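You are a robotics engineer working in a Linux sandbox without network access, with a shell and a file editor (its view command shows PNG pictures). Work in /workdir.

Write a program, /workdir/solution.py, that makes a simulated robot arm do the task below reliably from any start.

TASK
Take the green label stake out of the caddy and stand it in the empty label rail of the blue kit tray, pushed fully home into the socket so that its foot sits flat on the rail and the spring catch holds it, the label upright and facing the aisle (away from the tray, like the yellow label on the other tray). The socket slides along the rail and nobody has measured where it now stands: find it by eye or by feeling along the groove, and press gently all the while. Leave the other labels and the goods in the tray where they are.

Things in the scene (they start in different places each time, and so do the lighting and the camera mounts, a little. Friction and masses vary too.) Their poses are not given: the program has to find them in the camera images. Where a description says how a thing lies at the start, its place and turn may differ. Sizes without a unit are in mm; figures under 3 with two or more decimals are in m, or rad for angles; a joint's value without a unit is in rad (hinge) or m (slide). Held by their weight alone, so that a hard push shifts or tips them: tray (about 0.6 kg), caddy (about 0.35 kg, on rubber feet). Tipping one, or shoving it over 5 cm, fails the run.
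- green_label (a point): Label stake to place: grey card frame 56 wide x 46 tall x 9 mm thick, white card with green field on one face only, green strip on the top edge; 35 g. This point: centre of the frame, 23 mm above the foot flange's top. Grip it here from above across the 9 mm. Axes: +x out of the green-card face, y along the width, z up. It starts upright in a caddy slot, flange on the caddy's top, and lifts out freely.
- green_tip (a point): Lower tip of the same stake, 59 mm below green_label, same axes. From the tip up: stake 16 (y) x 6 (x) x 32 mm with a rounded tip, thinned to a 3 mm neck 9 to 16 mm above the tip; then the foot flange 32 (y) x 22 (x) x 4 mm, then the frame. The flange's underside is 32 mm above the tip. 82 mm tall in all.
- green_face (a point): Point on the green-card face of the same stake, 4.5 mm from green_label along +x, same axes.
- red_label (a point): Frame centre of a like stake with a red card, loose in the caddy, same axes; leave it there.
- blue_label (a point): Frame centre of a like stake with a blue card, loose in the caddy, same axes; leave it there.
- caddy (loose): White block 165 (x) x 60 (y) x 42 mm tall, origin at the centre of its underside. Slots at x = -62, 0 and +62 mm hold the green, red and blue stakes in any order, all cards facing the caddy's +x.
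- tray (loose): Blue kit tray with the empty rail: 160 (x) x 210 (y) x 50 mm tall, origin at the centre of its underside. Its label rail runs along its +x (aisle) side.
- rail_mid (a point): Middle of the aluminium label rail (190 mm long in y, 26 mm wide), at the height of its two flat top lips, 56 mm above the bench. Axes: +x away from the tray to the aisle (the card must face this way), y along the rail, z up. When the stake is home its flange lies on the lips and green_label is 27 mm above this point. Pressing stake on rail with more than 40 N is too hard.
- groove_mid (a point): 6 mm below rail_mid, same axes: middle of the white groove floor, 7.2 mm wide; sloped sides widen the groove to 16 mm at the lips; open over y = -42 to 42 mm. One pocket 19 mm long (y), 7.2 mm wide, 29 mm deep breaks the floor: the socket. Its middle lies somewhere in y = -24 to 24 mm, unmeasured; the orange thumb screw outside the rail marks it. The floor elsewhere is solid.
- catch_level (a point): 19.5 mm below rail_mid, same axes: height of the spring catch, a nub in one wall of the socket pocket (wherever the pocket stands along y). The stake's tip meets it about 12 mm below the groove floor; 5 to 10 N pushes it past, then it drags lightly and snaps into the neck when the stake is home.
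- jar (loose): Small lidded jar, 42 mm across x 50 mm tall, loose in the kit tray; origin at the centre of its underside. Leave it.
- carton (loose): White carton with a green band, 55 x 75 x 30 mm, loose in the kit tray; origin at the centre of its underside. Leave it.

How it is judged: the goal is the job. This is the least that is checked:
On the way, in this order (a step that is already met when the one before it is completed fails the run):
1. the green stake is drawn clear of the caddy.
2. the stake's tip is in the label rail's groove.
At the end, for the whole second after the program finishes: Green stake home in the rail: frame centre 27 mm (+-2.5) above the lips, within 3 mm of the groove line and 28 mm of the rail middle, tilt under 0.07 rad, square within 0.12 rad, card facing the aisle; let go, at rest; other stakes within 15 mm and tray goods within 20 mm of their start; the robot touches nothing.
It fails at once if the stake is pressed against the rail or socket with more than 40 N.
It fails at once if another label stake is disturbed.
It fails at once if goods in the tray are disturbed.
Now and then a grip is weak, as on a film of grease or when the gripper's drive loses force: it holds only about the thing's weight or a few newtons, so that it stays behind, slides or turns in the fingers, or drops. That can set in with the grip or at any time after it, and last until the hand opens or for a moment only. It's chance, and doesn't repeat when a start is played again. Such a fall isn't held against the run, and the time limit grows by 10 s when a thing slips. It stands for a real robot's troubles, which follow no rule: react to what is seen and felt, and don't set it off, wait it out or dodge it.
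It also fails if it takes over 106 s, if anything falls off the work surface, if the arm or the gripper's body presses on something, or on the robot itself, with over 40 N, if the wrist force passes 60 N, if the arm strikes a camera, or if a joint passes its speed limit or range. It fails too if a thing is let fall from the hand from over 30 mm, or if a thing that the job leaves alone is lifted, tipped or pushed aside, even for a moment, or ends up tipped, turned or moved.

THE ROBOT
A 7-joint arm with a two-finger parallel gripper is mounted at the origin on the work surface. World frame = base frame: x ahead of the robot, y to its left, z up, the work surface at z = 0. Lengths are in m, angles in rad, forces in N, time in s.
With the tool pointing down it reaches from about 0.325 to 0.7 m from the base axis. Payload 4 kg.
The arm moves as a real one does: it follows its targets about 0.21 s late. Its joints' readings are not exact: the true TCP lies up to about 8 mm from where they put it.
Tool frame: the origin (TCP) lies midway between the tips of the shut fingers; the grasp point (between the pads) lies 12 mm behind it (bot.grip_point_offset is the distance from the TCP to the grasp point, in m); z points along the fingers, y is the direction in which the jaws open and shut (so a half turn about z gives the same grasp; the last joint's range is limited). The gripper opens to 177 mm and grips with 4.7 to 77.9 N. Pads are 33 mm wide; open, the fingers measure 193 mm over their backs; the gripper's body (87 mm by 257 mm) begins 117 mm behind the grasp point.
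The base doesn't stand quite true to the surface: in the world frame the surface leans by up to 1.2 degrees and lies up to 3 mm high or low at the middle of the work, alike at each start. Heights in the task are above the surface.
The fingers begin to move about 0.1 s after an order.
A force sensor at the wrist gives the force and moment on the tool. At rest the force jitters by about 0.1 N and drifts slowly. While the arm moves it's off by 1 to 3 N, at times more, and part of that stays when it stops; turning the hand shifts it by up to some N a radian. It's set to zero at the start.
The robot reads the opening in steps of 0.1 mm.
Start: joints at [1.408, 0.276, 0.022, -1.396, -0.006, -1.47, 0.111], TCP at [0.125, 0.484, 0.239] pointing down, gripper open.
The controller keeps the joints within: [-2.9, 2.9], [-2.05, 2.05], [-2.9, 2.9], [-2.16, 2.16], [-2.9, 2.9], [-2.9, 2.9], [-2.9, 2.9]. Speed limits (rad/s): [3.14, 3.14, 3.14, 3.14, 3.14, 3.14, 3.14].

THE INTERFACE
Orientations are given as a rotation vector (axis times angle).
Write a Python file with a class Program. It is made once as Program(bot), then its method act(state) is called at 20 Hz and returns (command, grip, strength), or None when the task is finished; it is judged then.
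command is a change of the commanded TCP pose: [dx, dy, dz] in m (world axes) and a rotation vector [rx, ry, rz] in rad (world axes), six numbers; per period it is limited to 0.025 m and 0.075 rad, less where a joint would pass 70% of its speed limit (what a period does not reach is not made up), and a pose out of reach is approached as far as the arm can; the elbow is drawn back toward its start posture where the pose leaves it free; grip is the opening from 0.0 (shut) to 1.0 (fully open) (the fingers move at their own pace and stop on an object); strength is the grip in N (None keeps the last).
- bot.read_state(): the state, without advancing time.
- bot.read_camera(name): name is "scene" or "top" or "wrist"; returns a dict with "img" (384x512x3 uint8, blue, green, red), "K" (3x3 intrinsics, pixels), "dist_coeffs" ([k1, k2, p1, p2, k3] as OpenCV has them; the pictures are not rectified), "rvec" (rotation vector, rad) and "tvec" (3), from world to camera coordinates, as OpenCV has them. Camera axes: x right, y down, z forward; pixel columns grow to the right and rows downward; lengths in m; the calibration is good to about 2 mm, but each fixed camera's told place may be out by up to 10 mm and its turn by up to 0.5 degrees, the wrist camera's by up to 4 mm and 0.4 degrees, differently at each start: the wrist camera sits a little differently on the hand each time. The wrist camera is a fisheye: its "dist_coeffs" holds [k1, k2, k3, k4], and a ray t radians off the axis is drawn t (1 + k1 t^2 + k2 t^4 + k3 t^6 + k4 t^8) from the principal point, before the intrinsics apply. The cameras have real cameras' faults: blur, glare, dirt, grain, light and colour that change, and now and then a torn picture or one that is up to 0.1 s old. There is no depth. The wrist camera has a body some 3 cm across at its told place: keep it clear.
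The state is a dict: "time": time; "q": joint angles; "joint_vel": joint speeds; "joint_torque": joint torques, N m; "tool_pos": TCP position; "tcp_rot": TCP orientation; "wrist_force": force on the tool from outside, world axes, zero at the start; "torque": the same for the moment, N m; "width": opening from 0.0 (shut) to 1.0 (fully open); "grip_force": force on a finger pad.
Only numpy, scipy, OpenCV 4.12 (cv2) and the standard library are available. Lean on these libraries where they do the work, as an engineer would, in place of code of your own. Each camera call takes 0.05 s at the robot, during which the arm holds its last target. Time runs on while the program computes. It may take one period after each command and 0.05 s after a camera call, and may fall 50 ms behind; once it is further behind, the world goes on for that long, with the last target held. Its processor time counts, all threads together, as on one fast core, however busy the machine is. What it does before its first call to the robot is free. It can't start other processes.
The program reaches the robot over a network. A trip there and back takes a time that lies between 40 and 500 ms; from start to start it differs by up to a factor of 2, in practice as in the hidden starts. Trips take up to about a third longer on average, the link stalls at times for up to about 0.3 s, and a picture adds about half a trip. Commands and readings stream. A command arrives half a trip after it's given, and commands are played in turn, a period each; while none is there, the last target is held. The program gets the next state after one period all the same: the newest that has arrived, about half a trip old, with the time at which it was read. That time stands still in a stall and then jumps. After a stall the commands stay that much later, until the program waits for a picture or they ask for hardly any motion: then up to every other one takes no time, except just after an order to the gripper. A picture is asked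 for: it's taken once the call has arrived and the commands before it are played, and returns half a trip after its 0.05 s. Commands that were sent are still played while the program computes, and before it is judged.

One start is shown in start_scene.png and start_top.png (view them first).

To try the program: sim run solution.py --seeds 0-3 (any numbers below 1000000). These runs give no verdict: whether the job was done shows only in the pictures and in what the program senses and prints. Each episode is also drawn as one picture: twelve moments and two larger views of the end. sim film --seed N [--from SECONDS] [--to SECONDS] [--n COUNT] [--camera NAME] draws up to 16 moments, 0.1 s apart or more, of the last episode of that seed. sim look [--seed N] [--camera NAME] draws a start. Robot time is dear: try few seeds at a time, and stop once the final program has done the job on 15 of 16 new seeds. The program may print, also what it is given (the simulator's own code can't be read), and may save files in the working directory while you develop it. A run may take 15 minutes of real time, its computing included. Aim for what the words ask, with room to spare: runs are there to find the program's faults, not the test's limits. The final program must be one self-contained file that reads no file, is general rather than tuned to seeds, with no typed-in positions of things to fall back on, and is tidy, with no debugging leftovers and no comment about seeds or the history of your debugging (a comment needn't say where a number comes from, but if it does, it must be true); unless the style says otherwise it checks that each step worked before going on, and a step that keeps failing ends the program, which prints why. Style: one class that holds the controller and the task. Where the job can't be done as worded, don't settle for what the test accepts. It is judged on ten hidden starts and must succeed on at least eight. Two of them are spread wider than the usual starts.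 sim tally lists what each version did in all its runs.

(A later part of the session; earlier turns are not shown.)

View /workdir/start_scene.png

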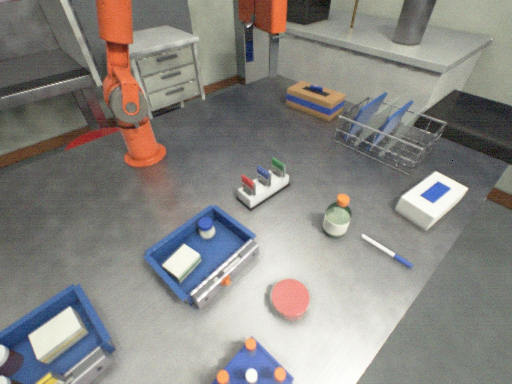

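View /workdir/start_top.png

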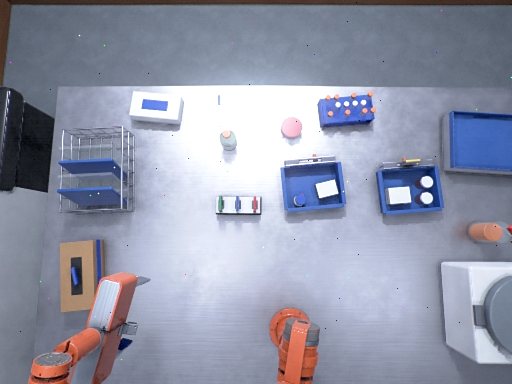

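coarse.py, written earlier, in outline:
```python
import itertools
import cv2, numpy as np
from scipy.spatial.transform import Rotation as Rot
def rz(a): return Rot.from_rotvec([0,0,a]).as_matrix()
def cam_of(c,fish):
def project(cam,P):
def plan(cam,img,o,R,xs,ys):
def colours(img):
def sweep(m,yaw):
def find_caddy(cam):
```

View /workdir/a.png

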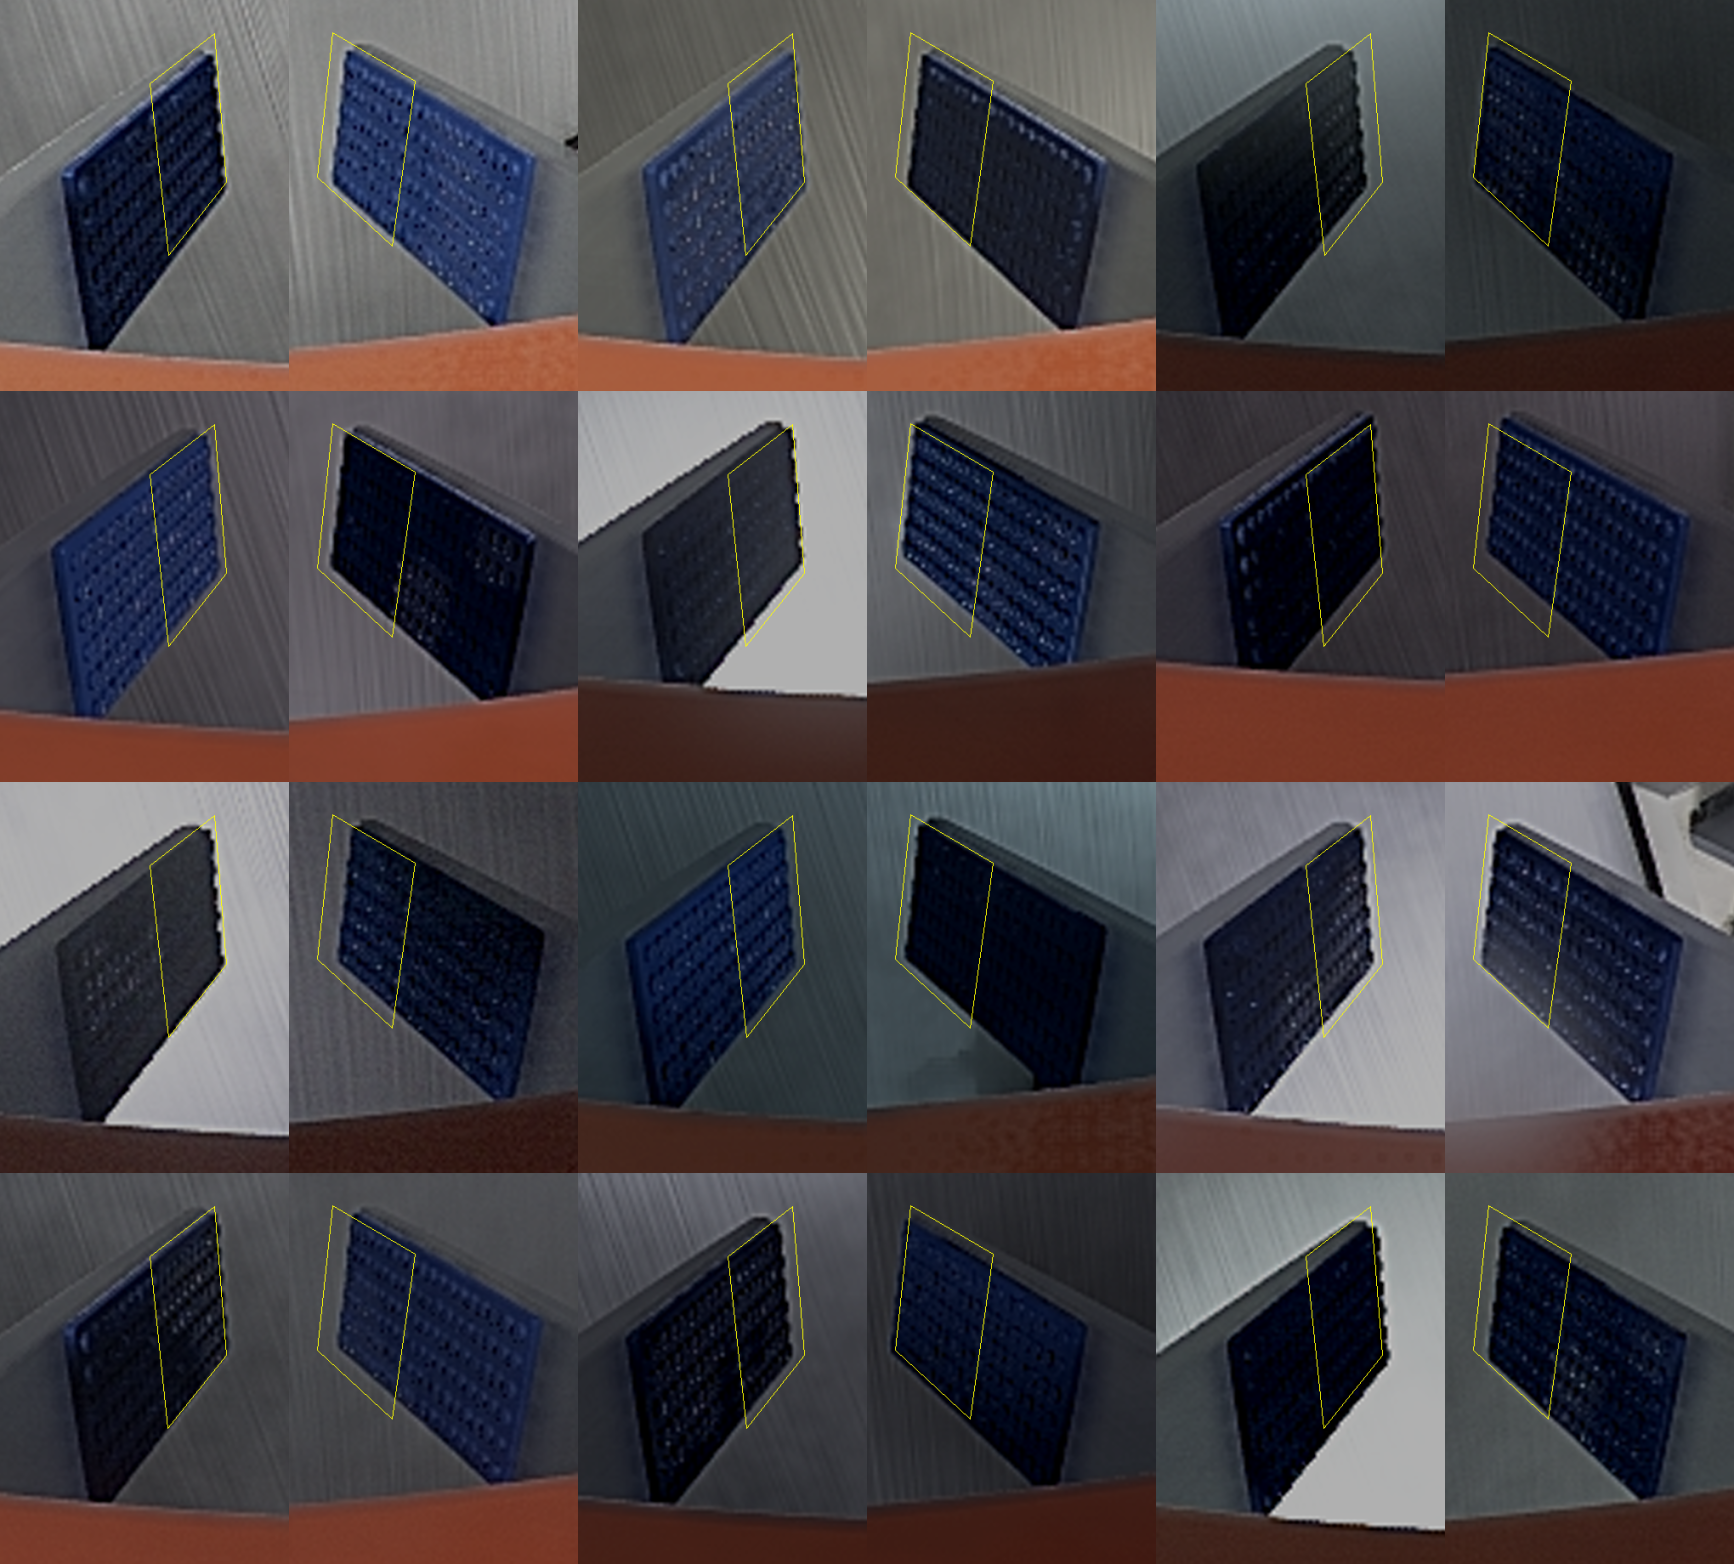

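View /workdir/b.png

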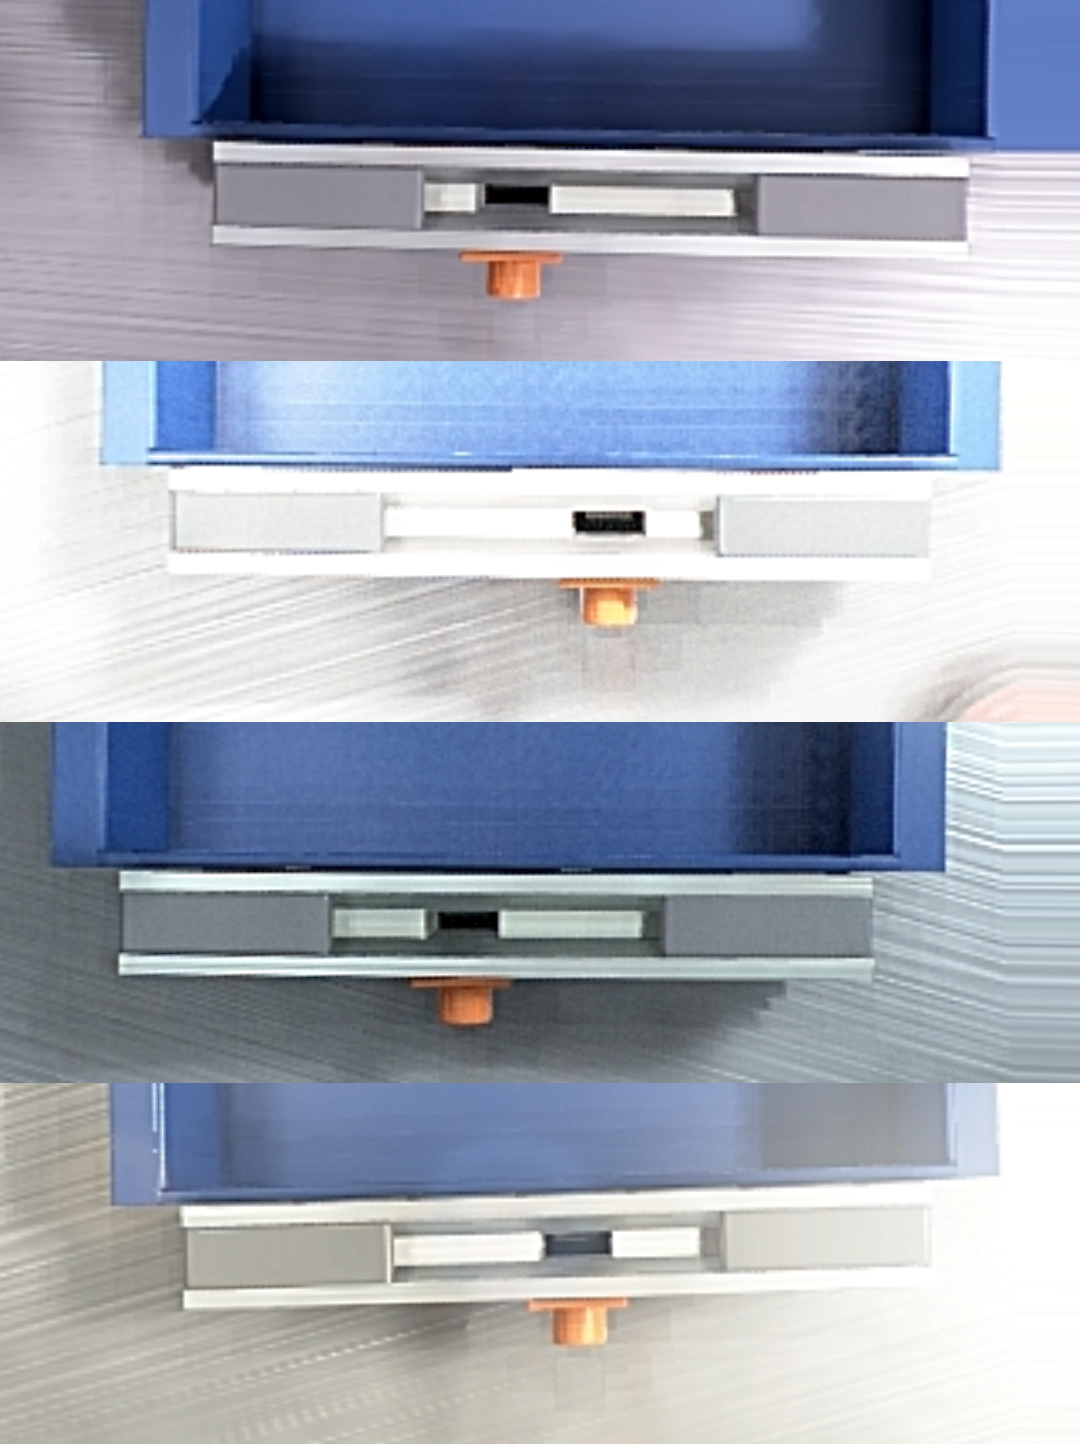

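```bash
cd /workdir; cat > t4.py <<'E'
from coarse import *
import pickle,glob
from scipy.ndimage import map_coordinates
# average pad picture in the pad plane, and strips
acc=[]
for f in sorted(glob.glob('d/p0*')):
    o=pickle.load(open(f,'rb'));cam=cam_of(o['wrist'],True);st=o['st'];T=Rot.from_rotvec(st['tcp_rot']).as_matrix()
    R=np.stack([T[:,0],T[:,2],T[:,1]],1)
    acc.append(np.hstack([plan(cam,cam['img'],st['tool_pos']+sg*.0885*T[:,1],R,np.arange(.03,-.03,-.0002),np.arange(-.09,.015,.0002)) for sg in(-1,1)]))
a=np.mean(acc,0);a=(a*255/a.max()).astype(np.uint8)
for x0 in(0,525):
    for z in range(-80,11,10): cv2.line(a,(x0+(z+90)*5,0),(x0+(z+90)*5,15 if z else 300),(0,255,255))
for x in(16.5,-16.5): cv2.line(a,(0,int((30-x)*5)),(1050,int((30-x)*5)),(0,255,255))
B=[]
for f in sorted(glob.glob('d/p1*')):
    log,sh=pickle.load(open(f,'rb'));cp,cy=sh[1][1][:2]
    cam=cam_of(sh[5][1],True)
    v=plan(cam,cam['img'],np.r_[cp[:2],.092],rz(cy-np.pi/2),np.arange(.05,-.05,-.0002),np.arange(.105,-.105,-.0002)+1e-9)[:,:1050].astype(np.float32)
    B.append(np.clip(v*255/np.percentile(v,99.5),0,255).astype(np.uint8))
cv2.imwrite('a.png',np.vstack([a[:,:1050]]+B[1:3]))
E
python3 t4.py
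```

View /workdir/a.png

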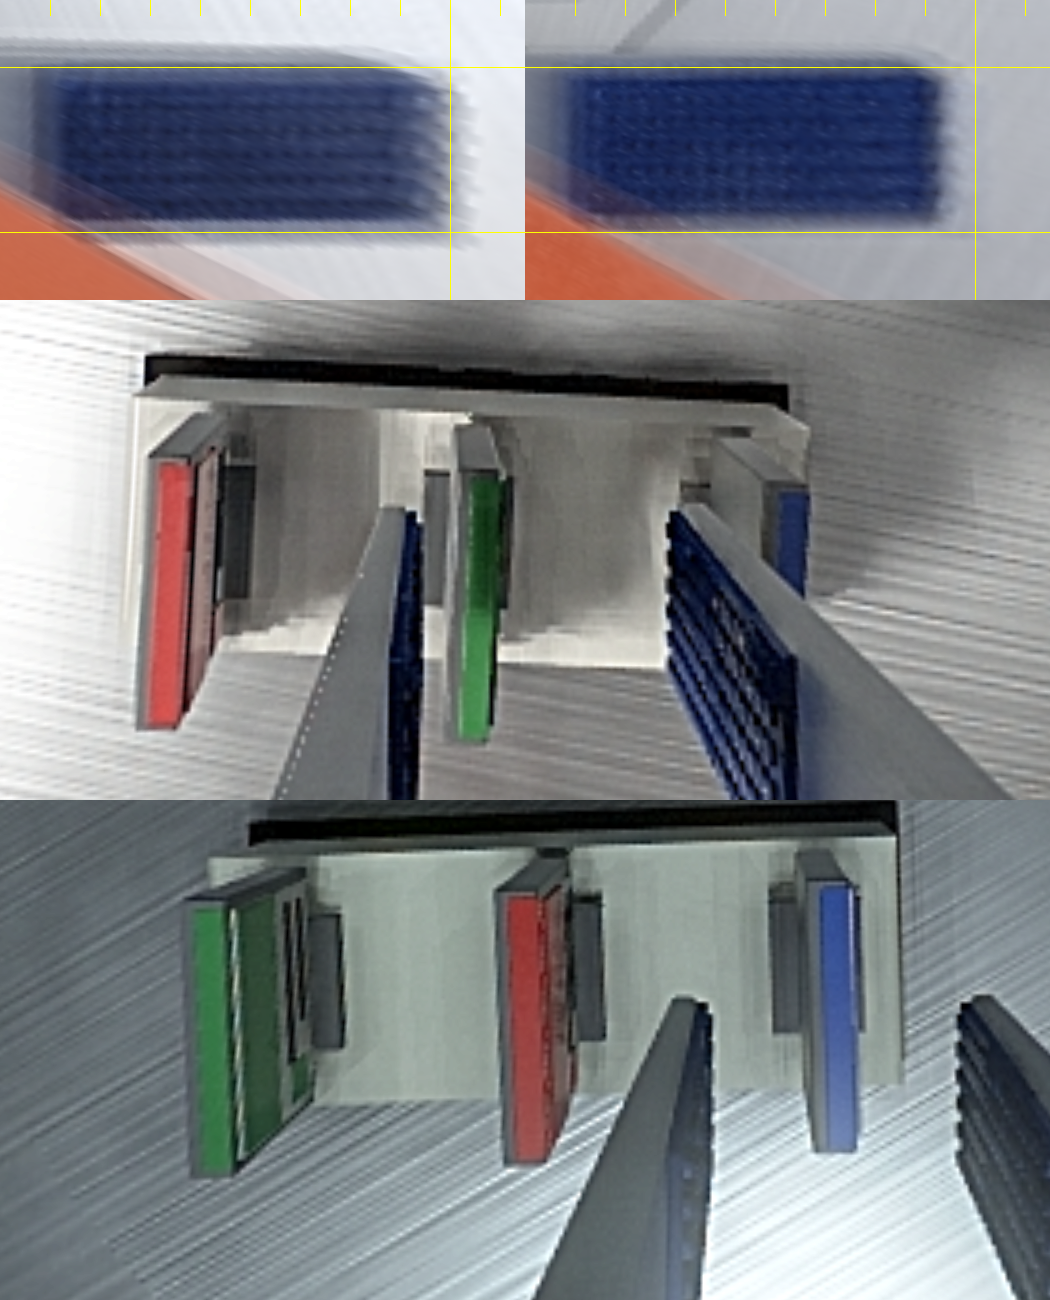

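```bash
cd /workdir; cat > fit.py <<'E'
from coarse import *
from scipy.optimize import minimize
def feats(img):
    f=np.log(img.astype(np.float32)+12);b,g,r=cv2.split(f-f.mean(2,keepdims=True))
    return dict(light=f[...,2]*.6+f[...,1]*.4,red=r-(g+b)/2,green=g-(r+b)/2,blue=b-(r+g)/2)
def edge(a,b,high,ch='light',step=2.):
    a,b=np.array(a,float),np.array(b,float);n=max(3,int(np.linalg.norm(b-a)/step))
    return [(np.r_[a+(b-a)*(k+.5)/n,(b-a)/np.linalg.norm(b-a),high],ch) for k in range(n)]
def fit(cam,edges,place,x0,span,counts,unit,show=None):
    E=np.array([e[0] for e in edges])*1e-3;names=sorted({e[1] for e in edges});ch=np.array([names.index(e[1]) for e in edges])
    P=E[:,:3];F=feats(cam['img']);h,w=cam['img'].shape[:2]
    pix=lambda X,Q:project(cam,place(np.atleast_2d(X),Q))
    u=pix(x0,P)[0];t=pix(x0,P+E[:,3:6])[0]-u;n=np.c_[-t[:,1],t[:,0]]/np.linalg.norm(t,axis=1)[:,None]
    n*=np.sign(((pix(x0,P+E[:,6:])[0]-u)*n).sum(1))[:,None]
    def scorer(sig):
        G=np.vstack([cv2.merge([cv2.Sobel(b,-1,1,0),cv2.Sobel(b,-1,0,1)]) for b in(cv2.GaussianBlur(F[k],(0,0),sig) for k in names)])*(sig*2.5/8)
        def sc(X):
            uv=np.clip(pix(X,P),0,[w-1,h-1]);uv[...,1]+=ch*h
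            g=(cv2.remap(G,uv.astype(np.float32),None,cv2.INTER_LINEAR)*n).sum(-1)
            return np.arcsinh(g/.08)
        return sc
    X=x0+np.array(list(itertools.product(*[np.linspace(-s,s,c) if c>1 else [0] for s,c in zip(span,counts)])))
    x=X[scorer(1.5)(X).mean(1).argmax()]
    for sig in(1.4,.8):
        sc=scorer(sig)
        r=minimize(lambda d:-sc(x+d*unit).mean(),np.zeros(len(x)),method='Nelder-Mead',options=dict(initial_simplex=np.vstack([np.zeros(len(x)),np.eye(len(x))]),xatol=.03,fatol=1e-3))
        x=x+r.x*unit
    if show is not None:
        im=cam['img'].astype(np.float32);im=cv2.resize(np.clip(im*255/np.percentile(im,99.5),0,255).astype(np.uint8),None,fx=3,fy=3,interpolation=cv2.INTER_CUBIC)
        uv=(pix(x,P)[0]*3+1).round().astype(int)
        for p in uv: cv2.circle(im,tuple(map(int,p)),1,(0,255,255),-1)
        lo=np.maximum(uv.min(0)-20,0);hi=uv.max(0)+20;show.append(im[lo[1]:hi[1],lo[0]:hi[0]])
    return x,-r.fun,(sc(x)>.4).mean()
def flat(X,P):
    c,s=np.cos(X[:,3:4]),np.sin(X[:,3:4])
    return np.stack([c*P[:,0]-s*P[:,1],s*P[:,0]+c*P[:,1],P[:,2]+0*c],-1)+X[:,None,:3]
def pads(w,zt=-5,dy=0,hx=14.7):
    e=[]
    for s in(-1,1):
        y=s*(w/2+dy)
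        e+=edge((-12,y,zt),(12,y,zt),(0,0,1),step=1)+edge((-hx,y,-8),(-hx,y,-50),(-1,0,0))+edge((hx+.8,y,-15),(hx+.8,y,-70),(1,0,0),step=4)
    return e
def mount(c,st,show=None,**k):
    cam=cam_of(c,True);T=Rot.from_rotvec(st['tcp_rot']).as_matrix()
    cam['t']=cam['R']@st['tool_pos']+cam['t'];cam['R']=cam['R']@T
    return fit(cam,pads(st['width']*177,**k),flat,np.zeros(4),[.005,.005,.004,0],[9,9,3,1],np.array([.0007,.0007,.001,.004]),show)
def fixed(c,st,m):
    cam=cam_of(c,True);T=Rot.from_rotvec(st['tcp_rot']).as_matrix();p=st['tool_pos']
    R=cam['R']@T;t=cam['R']@p+cam['t']
    t=R@m[:3]+t;R=R@rz(m[3]);cam['R']=R@T.T;cam['t']=t-cam['R']@p;return cam
def rail():
    e=edge((-13,-90,0),(-13,90,0),(1,0,0),step=6)
    for s in(-1,1):
        for k in(-1,1): e+=edge((s*7.8,k*45,0),(s*7.8,k*92,0),(s,0,0),step=3)
        e+=edge((s*3.6,-36,-6),(s*3.6,36,-6),(-s,0,0),step=4)
        e+=edge((-6,s*42,0),(6,s*42,0),(0,-s,0),step=1)
        e+=edge((-20,s*114,-6),(-70,s*114,-6),(0,-s,0),'blue',step=3)
    return e
def strip(x,ch,L=26.5,W=3.1,o=0):
    e=[]
    for s in(-1,1):
        e+=edge((x+o+s*W,-L+1,0),(x+o+s*W,L-1,0),(-s,0,0),ch,step=3)+edge((x+o-2,s*L,0),(x+o+2,s*L,0),(0,-s,0),ch,step=.5)
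    return e
def sheet(show,name,n=4):
    H=max(i.shape[0] for i in show);W=max(i.shape[1] for i in show)
    show=[cv2.copyMakeBorder(i,0,H-i.shape[0],0,W-i.shape[1],0) for i in show];show+=[show[0]*0]*(-len(show)%n)
    cv2.imwrite(name,np.vstack([np.hstack(show[i:i+n]) for i in range(0,len(show),n)]))
if __name__=='__main__':
    import pickle,glob,time
    np.set_printoptions(precision=2,suppress=True,linewidth=160)
    show=[]
    for f in sorted(glob.glob('d/p0*')):
        o=pickle.load(open(f,'rb'));t=time.process_time();x,a,b=mount(o['wrist'],o['st'],show);print(x*1e3,round(a,2),round(b,2),round(time.process_time()-t,2))
    sheet(show,'a.png',2);show=[]
    for f in sorted(glob.glob('d/p1*')):
        log,sh=pickle.load(open(f,'rb'));print()
        for k in(2,3,4,7):
            x,a,b=mount(*sh[k][1:]);print(sh[k][0],x*1e3,round(a,2),round(b,2))
        m=mount(*sh[2][1:])[0];cp,cy,perm,t=sh[1][1]
        for k in(6,7):
            t0=time.process_time();x0=np.r_[(t[1]+rz(t[2])[:,0]*.095)[:2],.056,t[2]]
            x,a,b=fit(fixed(*sh[k][1:],m),rail(),flat,x0,[.02,.02,0,.08],[21,21,1,7],np.array([.001,.001,.002,.01]),show);print('rail',x*1e3,(x-x0)*1e3,round(a,2),round(b,2),round(time.process_time()-t0,2))
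        for k in(3,4,5):
            x0=np.r_[cp[:2],.092,cy];e=sum([strip(62*(p-1),c) for p,c in zip(perm,('red','green','blue'))],[])
            x,a,b=fit(fixed(*sh[k][1:],m),e,flat,x0,[.02,.02,0,.1],[21,21,1,5],np.array([.001,.001,.002,.01]),show);print('cad',x*1e3,(x-x0)*1e3,round(a,2),round(b,2))
    sheet([s for i,s in enumerate(show) if i%5==1],'b.png');sheet([s for i,s in enumerate(show) if i%5>1],'c.png',3)
E
python3 fit.py
```

View /workdir/a.png

View /workdir/b.png

View /workdir/c.png

```text
[-1.43  1.21 -0.43 -4.11] 3.24 1.0 0.05
[-2.04  1.48  1.24  5.89] 2.93 1.0 0.04
[-0.43 -2.22  0.04 -2.66] 2.91 1.0 0.04
[ 1.2   0.46 -1.25  4.04] 2.95 1.0 0.04
[ 2.25  0.64  3.74 -1.2 ] 3.01 1.0 0.04
[3.61 1.5  2.05 3.42] 3.29 1.0 0.03
[ 0.8   1.67 -1.92 -0.77] 3.0 1.0 0.04
[ 0.79 -0.17 -0.65  1.06] 3.09 1.0 0.04
[ 0.08 -0.35 -0.02  6.93] 3.07 1.0 0.04
[ 1.04  2.27 -0.46  0.43] 2.97 1.0 0.03
[-0.83 -2.24  2.83 -2.98] 3.11 1.0 0.04
[-1.77  2.3   1.56  6.59] 3.55 1.0 0.04

start [ 1.14  0.36 -1.21  4.08] 2.95 1.0
c+ [  2.59   0.33  -3.6  -12.46] 2.78 0.99
c- [ 3.12  0.22 -3.69 -9.74] 2.85 0.99
r1 [  1.85  -0.52  -6.4  -35.04] 2.23 0.81
rail [ 588.78 -101.22   57.21   66.86] [ 3.44 13.62  1.21 -2.95] 1.48 0.75 0.11
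rail [ 589.18 -109.51   58.37   54.61] [  3.84   5.33   2.37 -15.2 ] 1.7 0.73 0.11
cad [ 509.05  219.59   88.74 1520.43] [ -4.95  11.59  -3.26 -50.36] 2.28 1.0
cad [ 511.09  220.5    96.52 1516.77] [ -2.91  12.5    4.52 -54.03] 1.74 0.89
cad [ 509.54  219.77   89.84 1520.39] [ -4.46  11.77  -2.16 -50.41] 1.97 0.9

start [-1.48  1.09 -0.25 -4.55] 3.24 1.0
c+ [  1.01   0.84  -4.32 -35.1 ] 2.87 0.99
c- [  1.76   0.55  -4.4  -36.67] 2.86 1.0
r1 [ 0.26  1.39 -0.75 -7.9 ] 2.83 1.0
rail [ 688.6   -69.21   57.56 -297.51] [ -5.42   4.92   1.56 -18.25] 1.15 0.74 0.11
rail [ 689.37  -72.62   52.08 -291.74] [ -4.65   1.51  -3.92 -12.48] 0.81 0.7 0.1
cad [ 423.5   220.61   88.14 1731.86] [-13.72   6.59  -3.86 -48.37] 2.1 0.98
cad [ 425.06  221.98   90.34 1729.07] [-12.16   7.96  -1.66 -51.16] 1.29 0.86
cad [ 424.31  221.42   89.25 1725.17] [-12.91   7.4   -2.75 -55.06] 1.6 0.87

start [-0.49 -2.33  0.16 -2.88] 2.91 1.0
c+ [ 1.42 -1.82 -1.57  5.36] 2.26 0.94
c- [ 1.03 -1.49  0.28  7.39] 2.35 0.93
r1 [-0.09 -1.83 -0.83 -1.27] 2.88 1.0
rail [592.   -38.4   65.28 268.29] [  9.97  -9.68   9.28 -10.96] 1.56 0.75 0.12
rail [594.63 -41.02  48.65 270.29] [ 12.6  -12.3   -7.35  -8.97] 1.91 0.8 0.1
cad [ 525.13  330.84   90.96 1080.81] [ 1.2  -5.22 -1.04 33.61] 2.12 1.0
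cad [ 526.85  330.91   93.46 1079.53] [ 2.92 -5.14  1.46 32.33] 1.84 1.0
cad [ 526.9   331.05   92.61 1077.64] [ 2.97 -5.01  0.61 30.44] 1.79 0.99

start [-2.08  1.37  1.37  5.92] 2.93 1.0
c+ [-0.21  0.94 -2.54  0.86] 2.62 0.98
c- [-0.19  0.79  0.62  0.4 ] 2.48 0.97
r1 [-0.49  1.31  0.32  5.31] 2.53 1.0
rail [ 585.69  -79.35   55.3  -249.2 ] [-5.03  6.77 -0.7  30.05] 1.32 0.79 0.11
rail [ 586.16  -82.5    45.43 -240.13] [ -4.55   3.62 -10.57  39.12] 1.29 0.84 0.09
cad [ 522.81  217.17   91.26 1855.4 ] [-13.56   4.05  -0.74 -29.55] 2.13 1.0
cad [ 523.87  218.84   93.41 1854.68] [-12.5    5.72   1.41 -30.27] 1.7 0.86
cad [ 523.06  217.55   91.77 1853.49] [-13.31   4.43  -0.23 -31.46] 1.76 0.89
```

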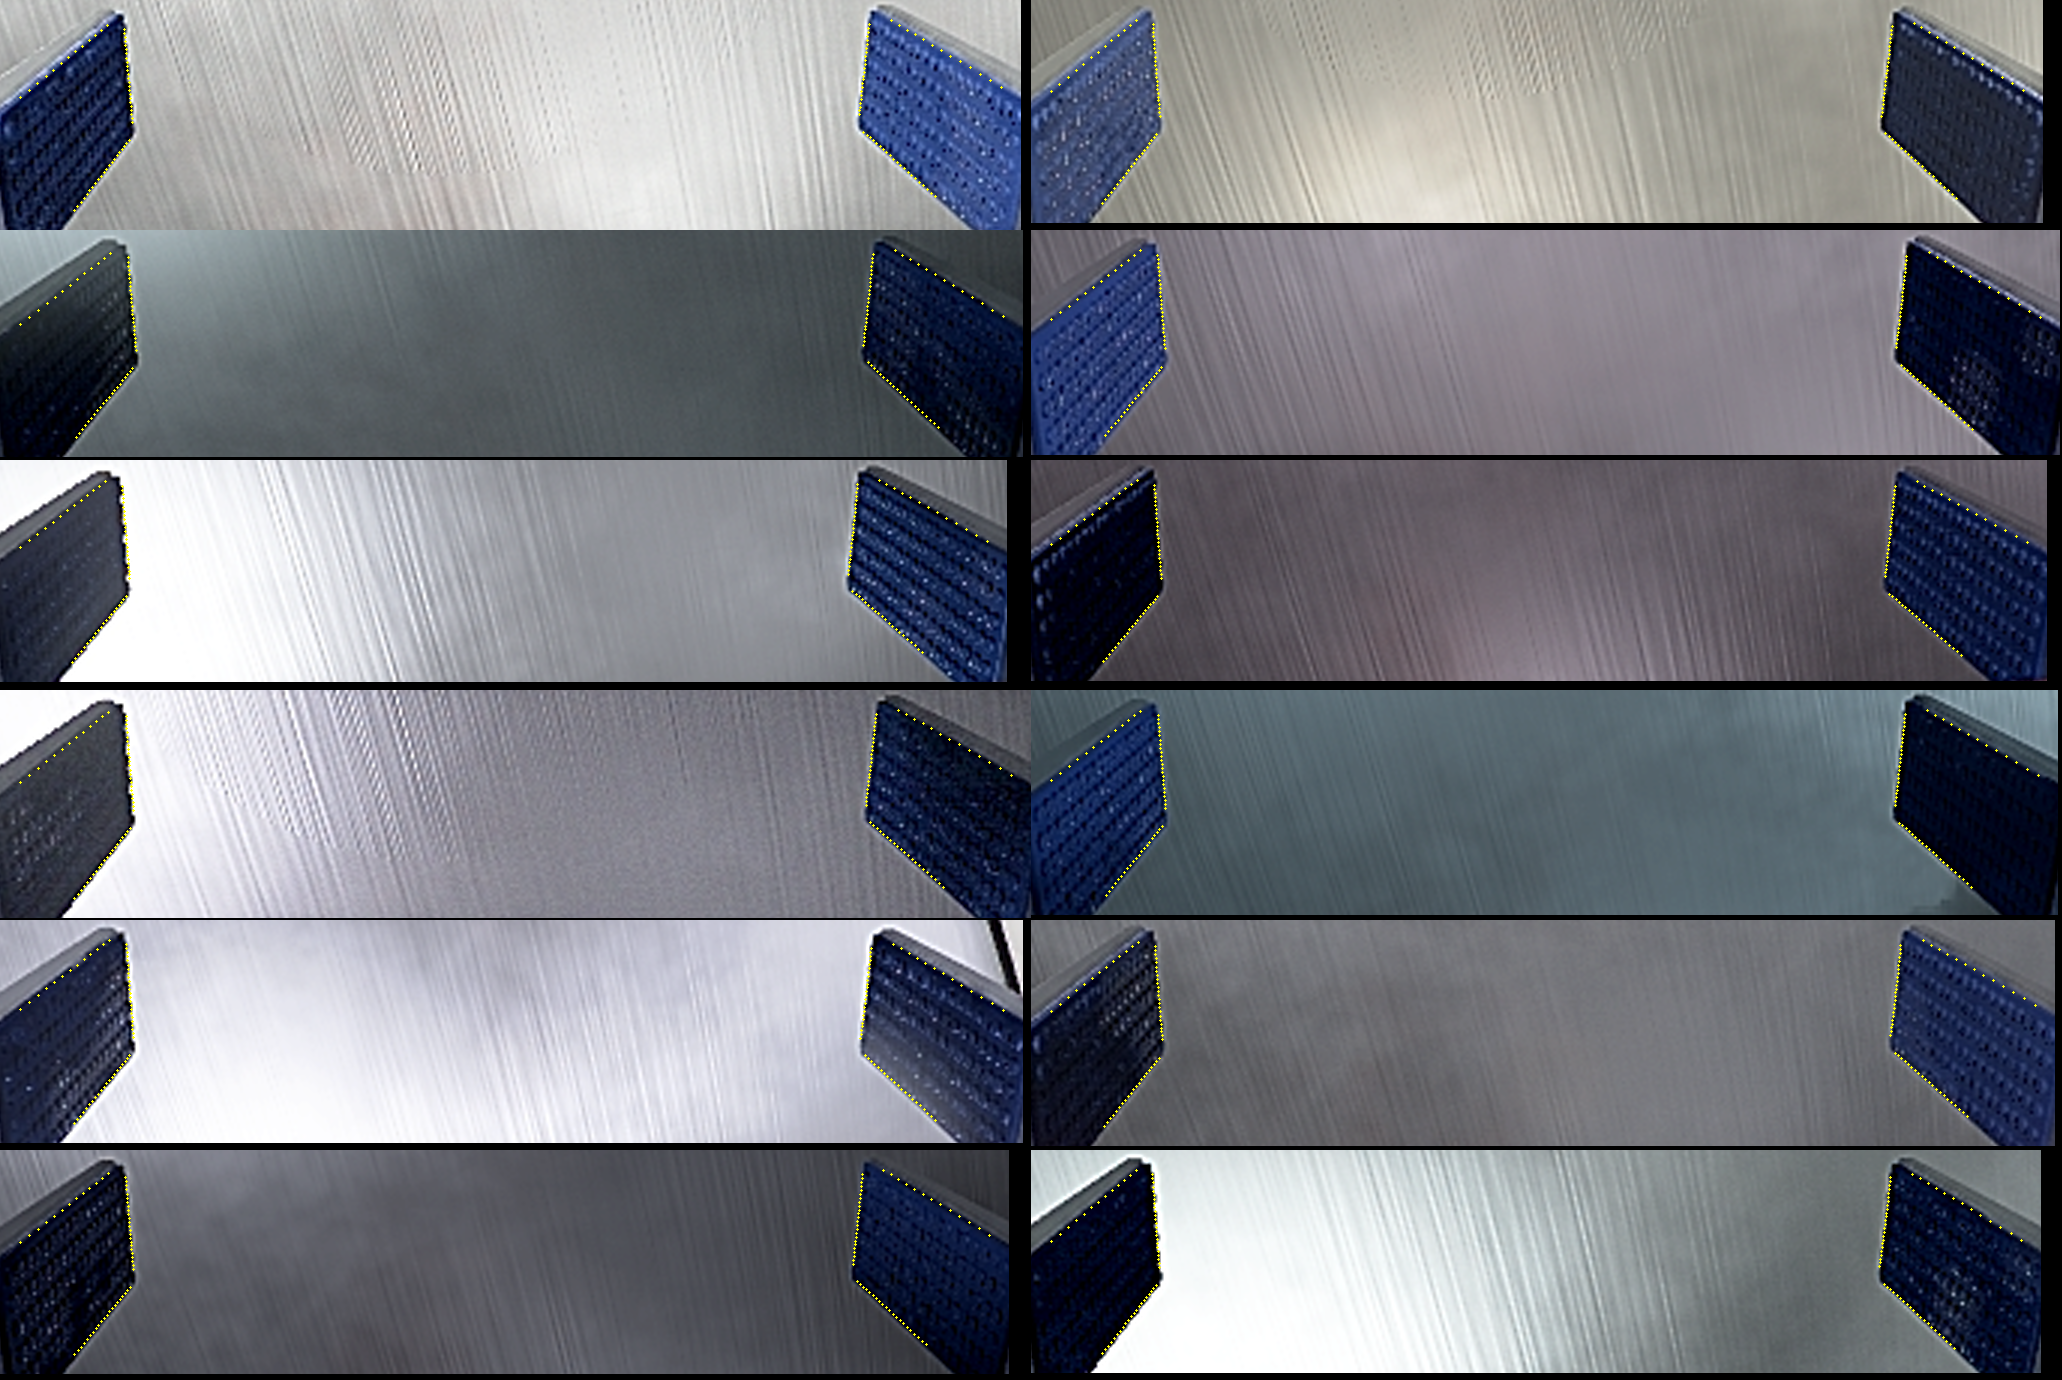

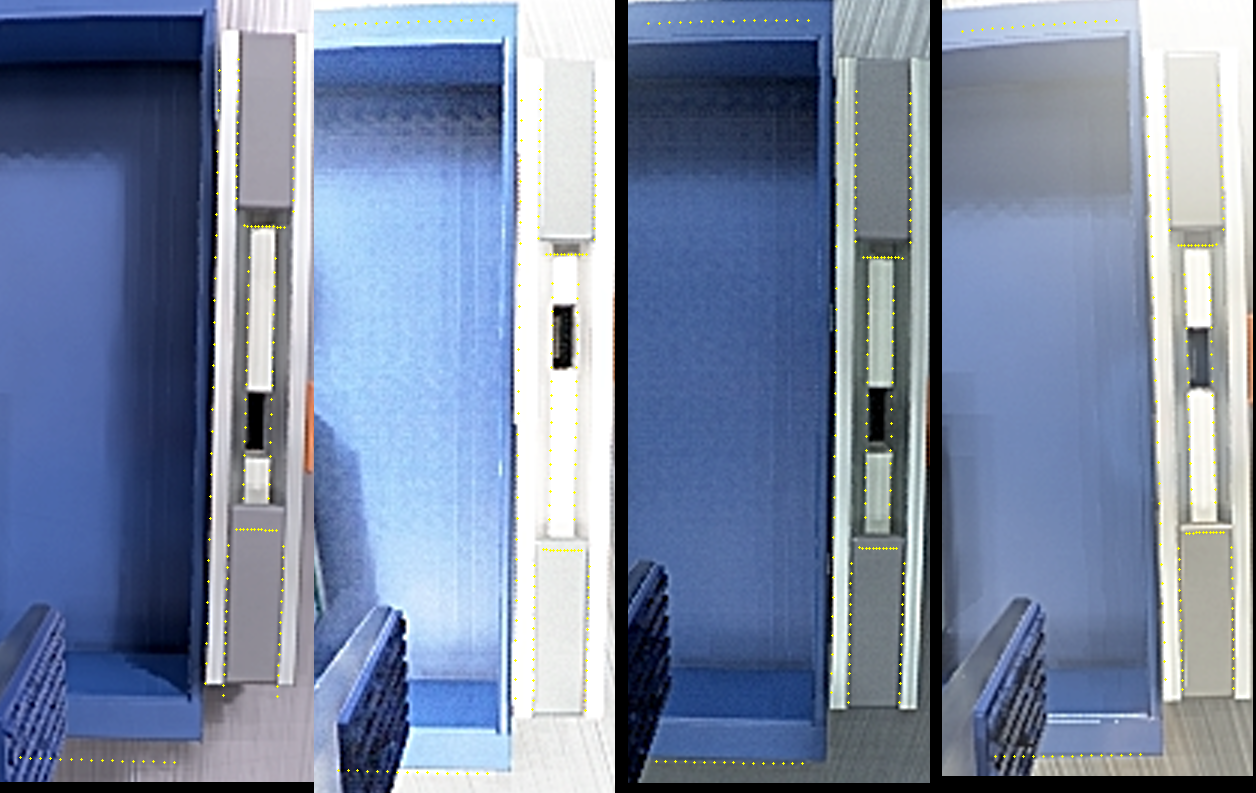

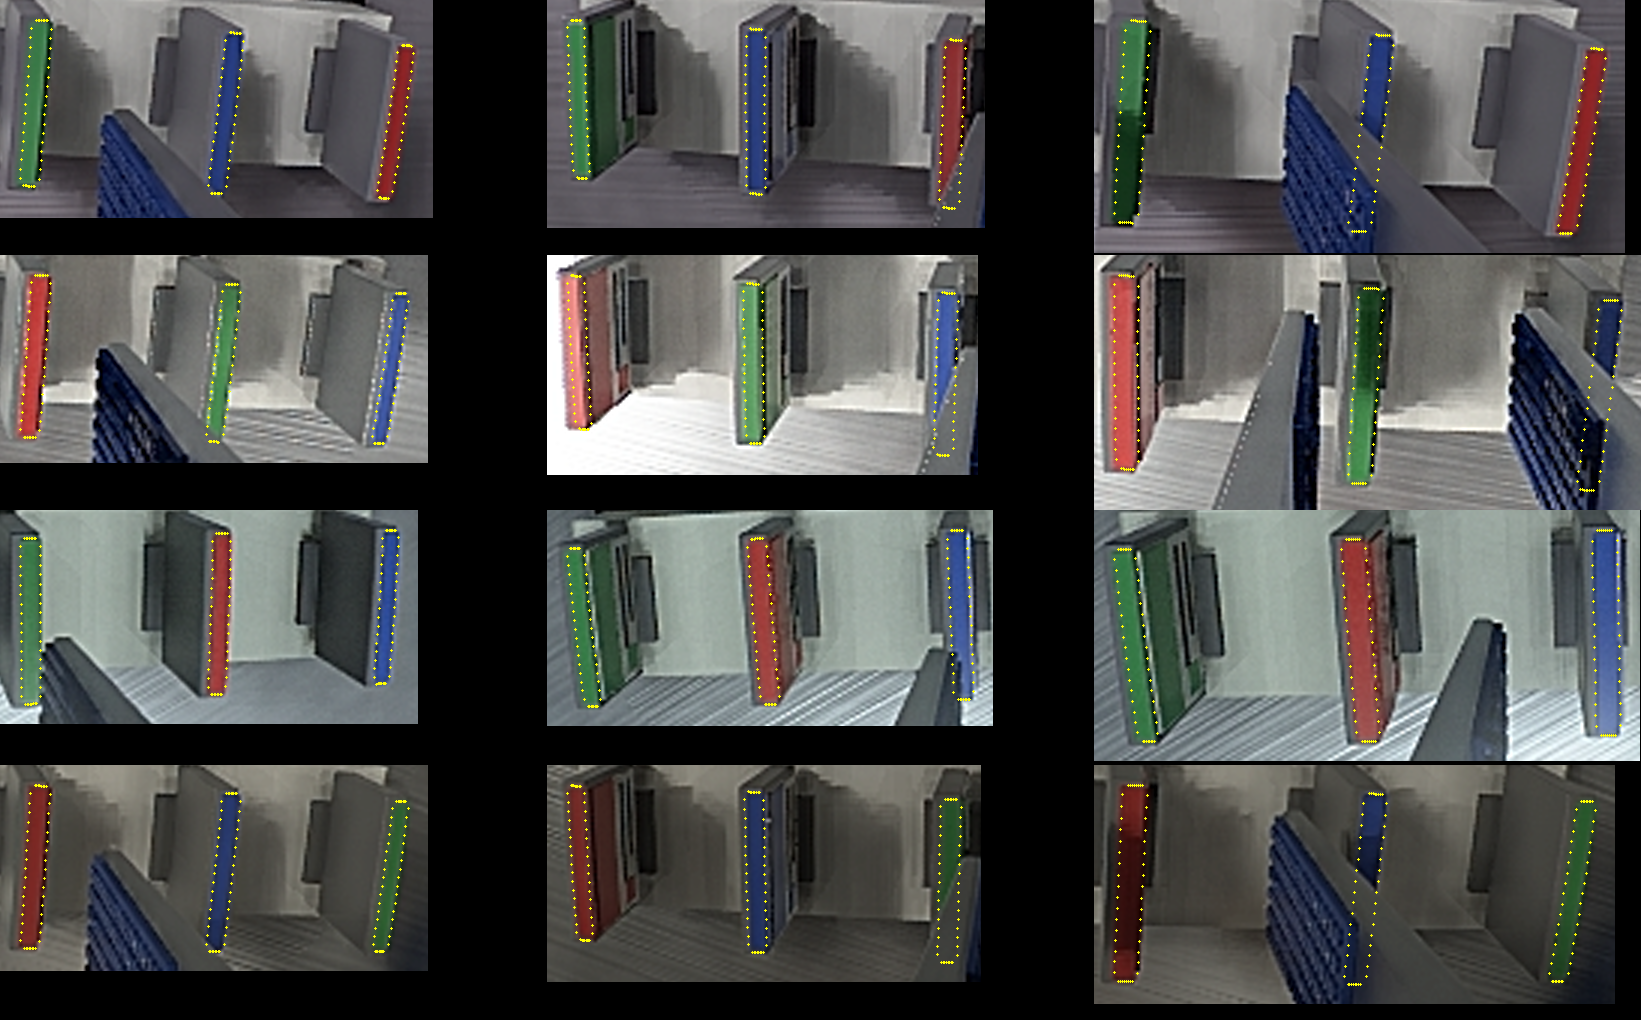

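```bash
cd /workdir; cat > t5.py <<'E'
from fit import *
import pickle,glob
np.set_printoptions(precision=2,suppress=True,linewidth=160)
def rail():
    e=edge((-13,-90,0),(-13,90,0),(1,0,0),step=8)
    for s in(-1,1):
        for k in(-1,1): e+=edge((s*7.8,k*45,0),(s*7.8,k*92,0),(s,0,0),step=3)
        e+=edge((s*3.6,-36,-6),(s*3.6,36,-6),(-s,0,0),step=4)
        e+=edge((-20,s*114,-6),(-80,s*114,-6),(0,-s,0),'blue',step=2)
    return e
B=[]
for f in sorted(glob.glob('d/p1*')):
    log,sh=pickle.load(open(f,'rb'));m=mount(*sh[2][1:])[0];cp,cy,perm,t=sh[1][1]
    for k in(6,7):
        x0=np.r_[(t[1]+rz(t[2])[:,0]*.095)[:2],.056,t[2]];cam=fixed(*sh[k][1:],m)
        x,a,b=fit(cam,rail(),flat,x0,[.02,.02,0,.08],[21,21,1,7],np.array([.001,.001,.002,.01]));print('rail',x*1e3,round(a,2),round(b,2))
        v=plan(cam,cam['img'],x[:3],rz(x[3]),np.arange(-.02,.02,.0002),np.arange(-.13,.13,.0002)).astype(np.float32)
        v=np.clip(v*255/np.percentile(v,99.5),0,255).astype(np.uint8)
        for y in(-95,-42,42,95):cv2.line(v,(650+y*5,70),(650+y*5,100),(0,0,255))
        for xx in(-13,-8,8,13):cv2.line(v,(1000,100+xx*5),(1050,100+xx*5),(0,0,255))
        B.append(v)
cv2.imwrite('b.png',np.vstack(B))
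E
python3 t5.py
```

View /workdir/b.png

```text
rail [ 588.92 -102.28   55.96   67.11] 1.78 0.86
rail [ 589.7  -117.55   57.48   54.24] 1.72 0.74
rail [ 688.75  -68.77   57.62 -296.43] 1.31 0.81
rail [ 686.25  -82.18   59.3  -292.63] 0.97 0.68
rail [591.84 -36.77  61.92 271.39] 1.66 0.79
rail [592.93 -36.9   56.8  269.23] 2.15 0.96
rail [ 586.    -78.07   55.08 -247.55] 1.44 0.85
rail [ 586.8   -78.46   56.17 -240.4 ] 1.34 0.88
```

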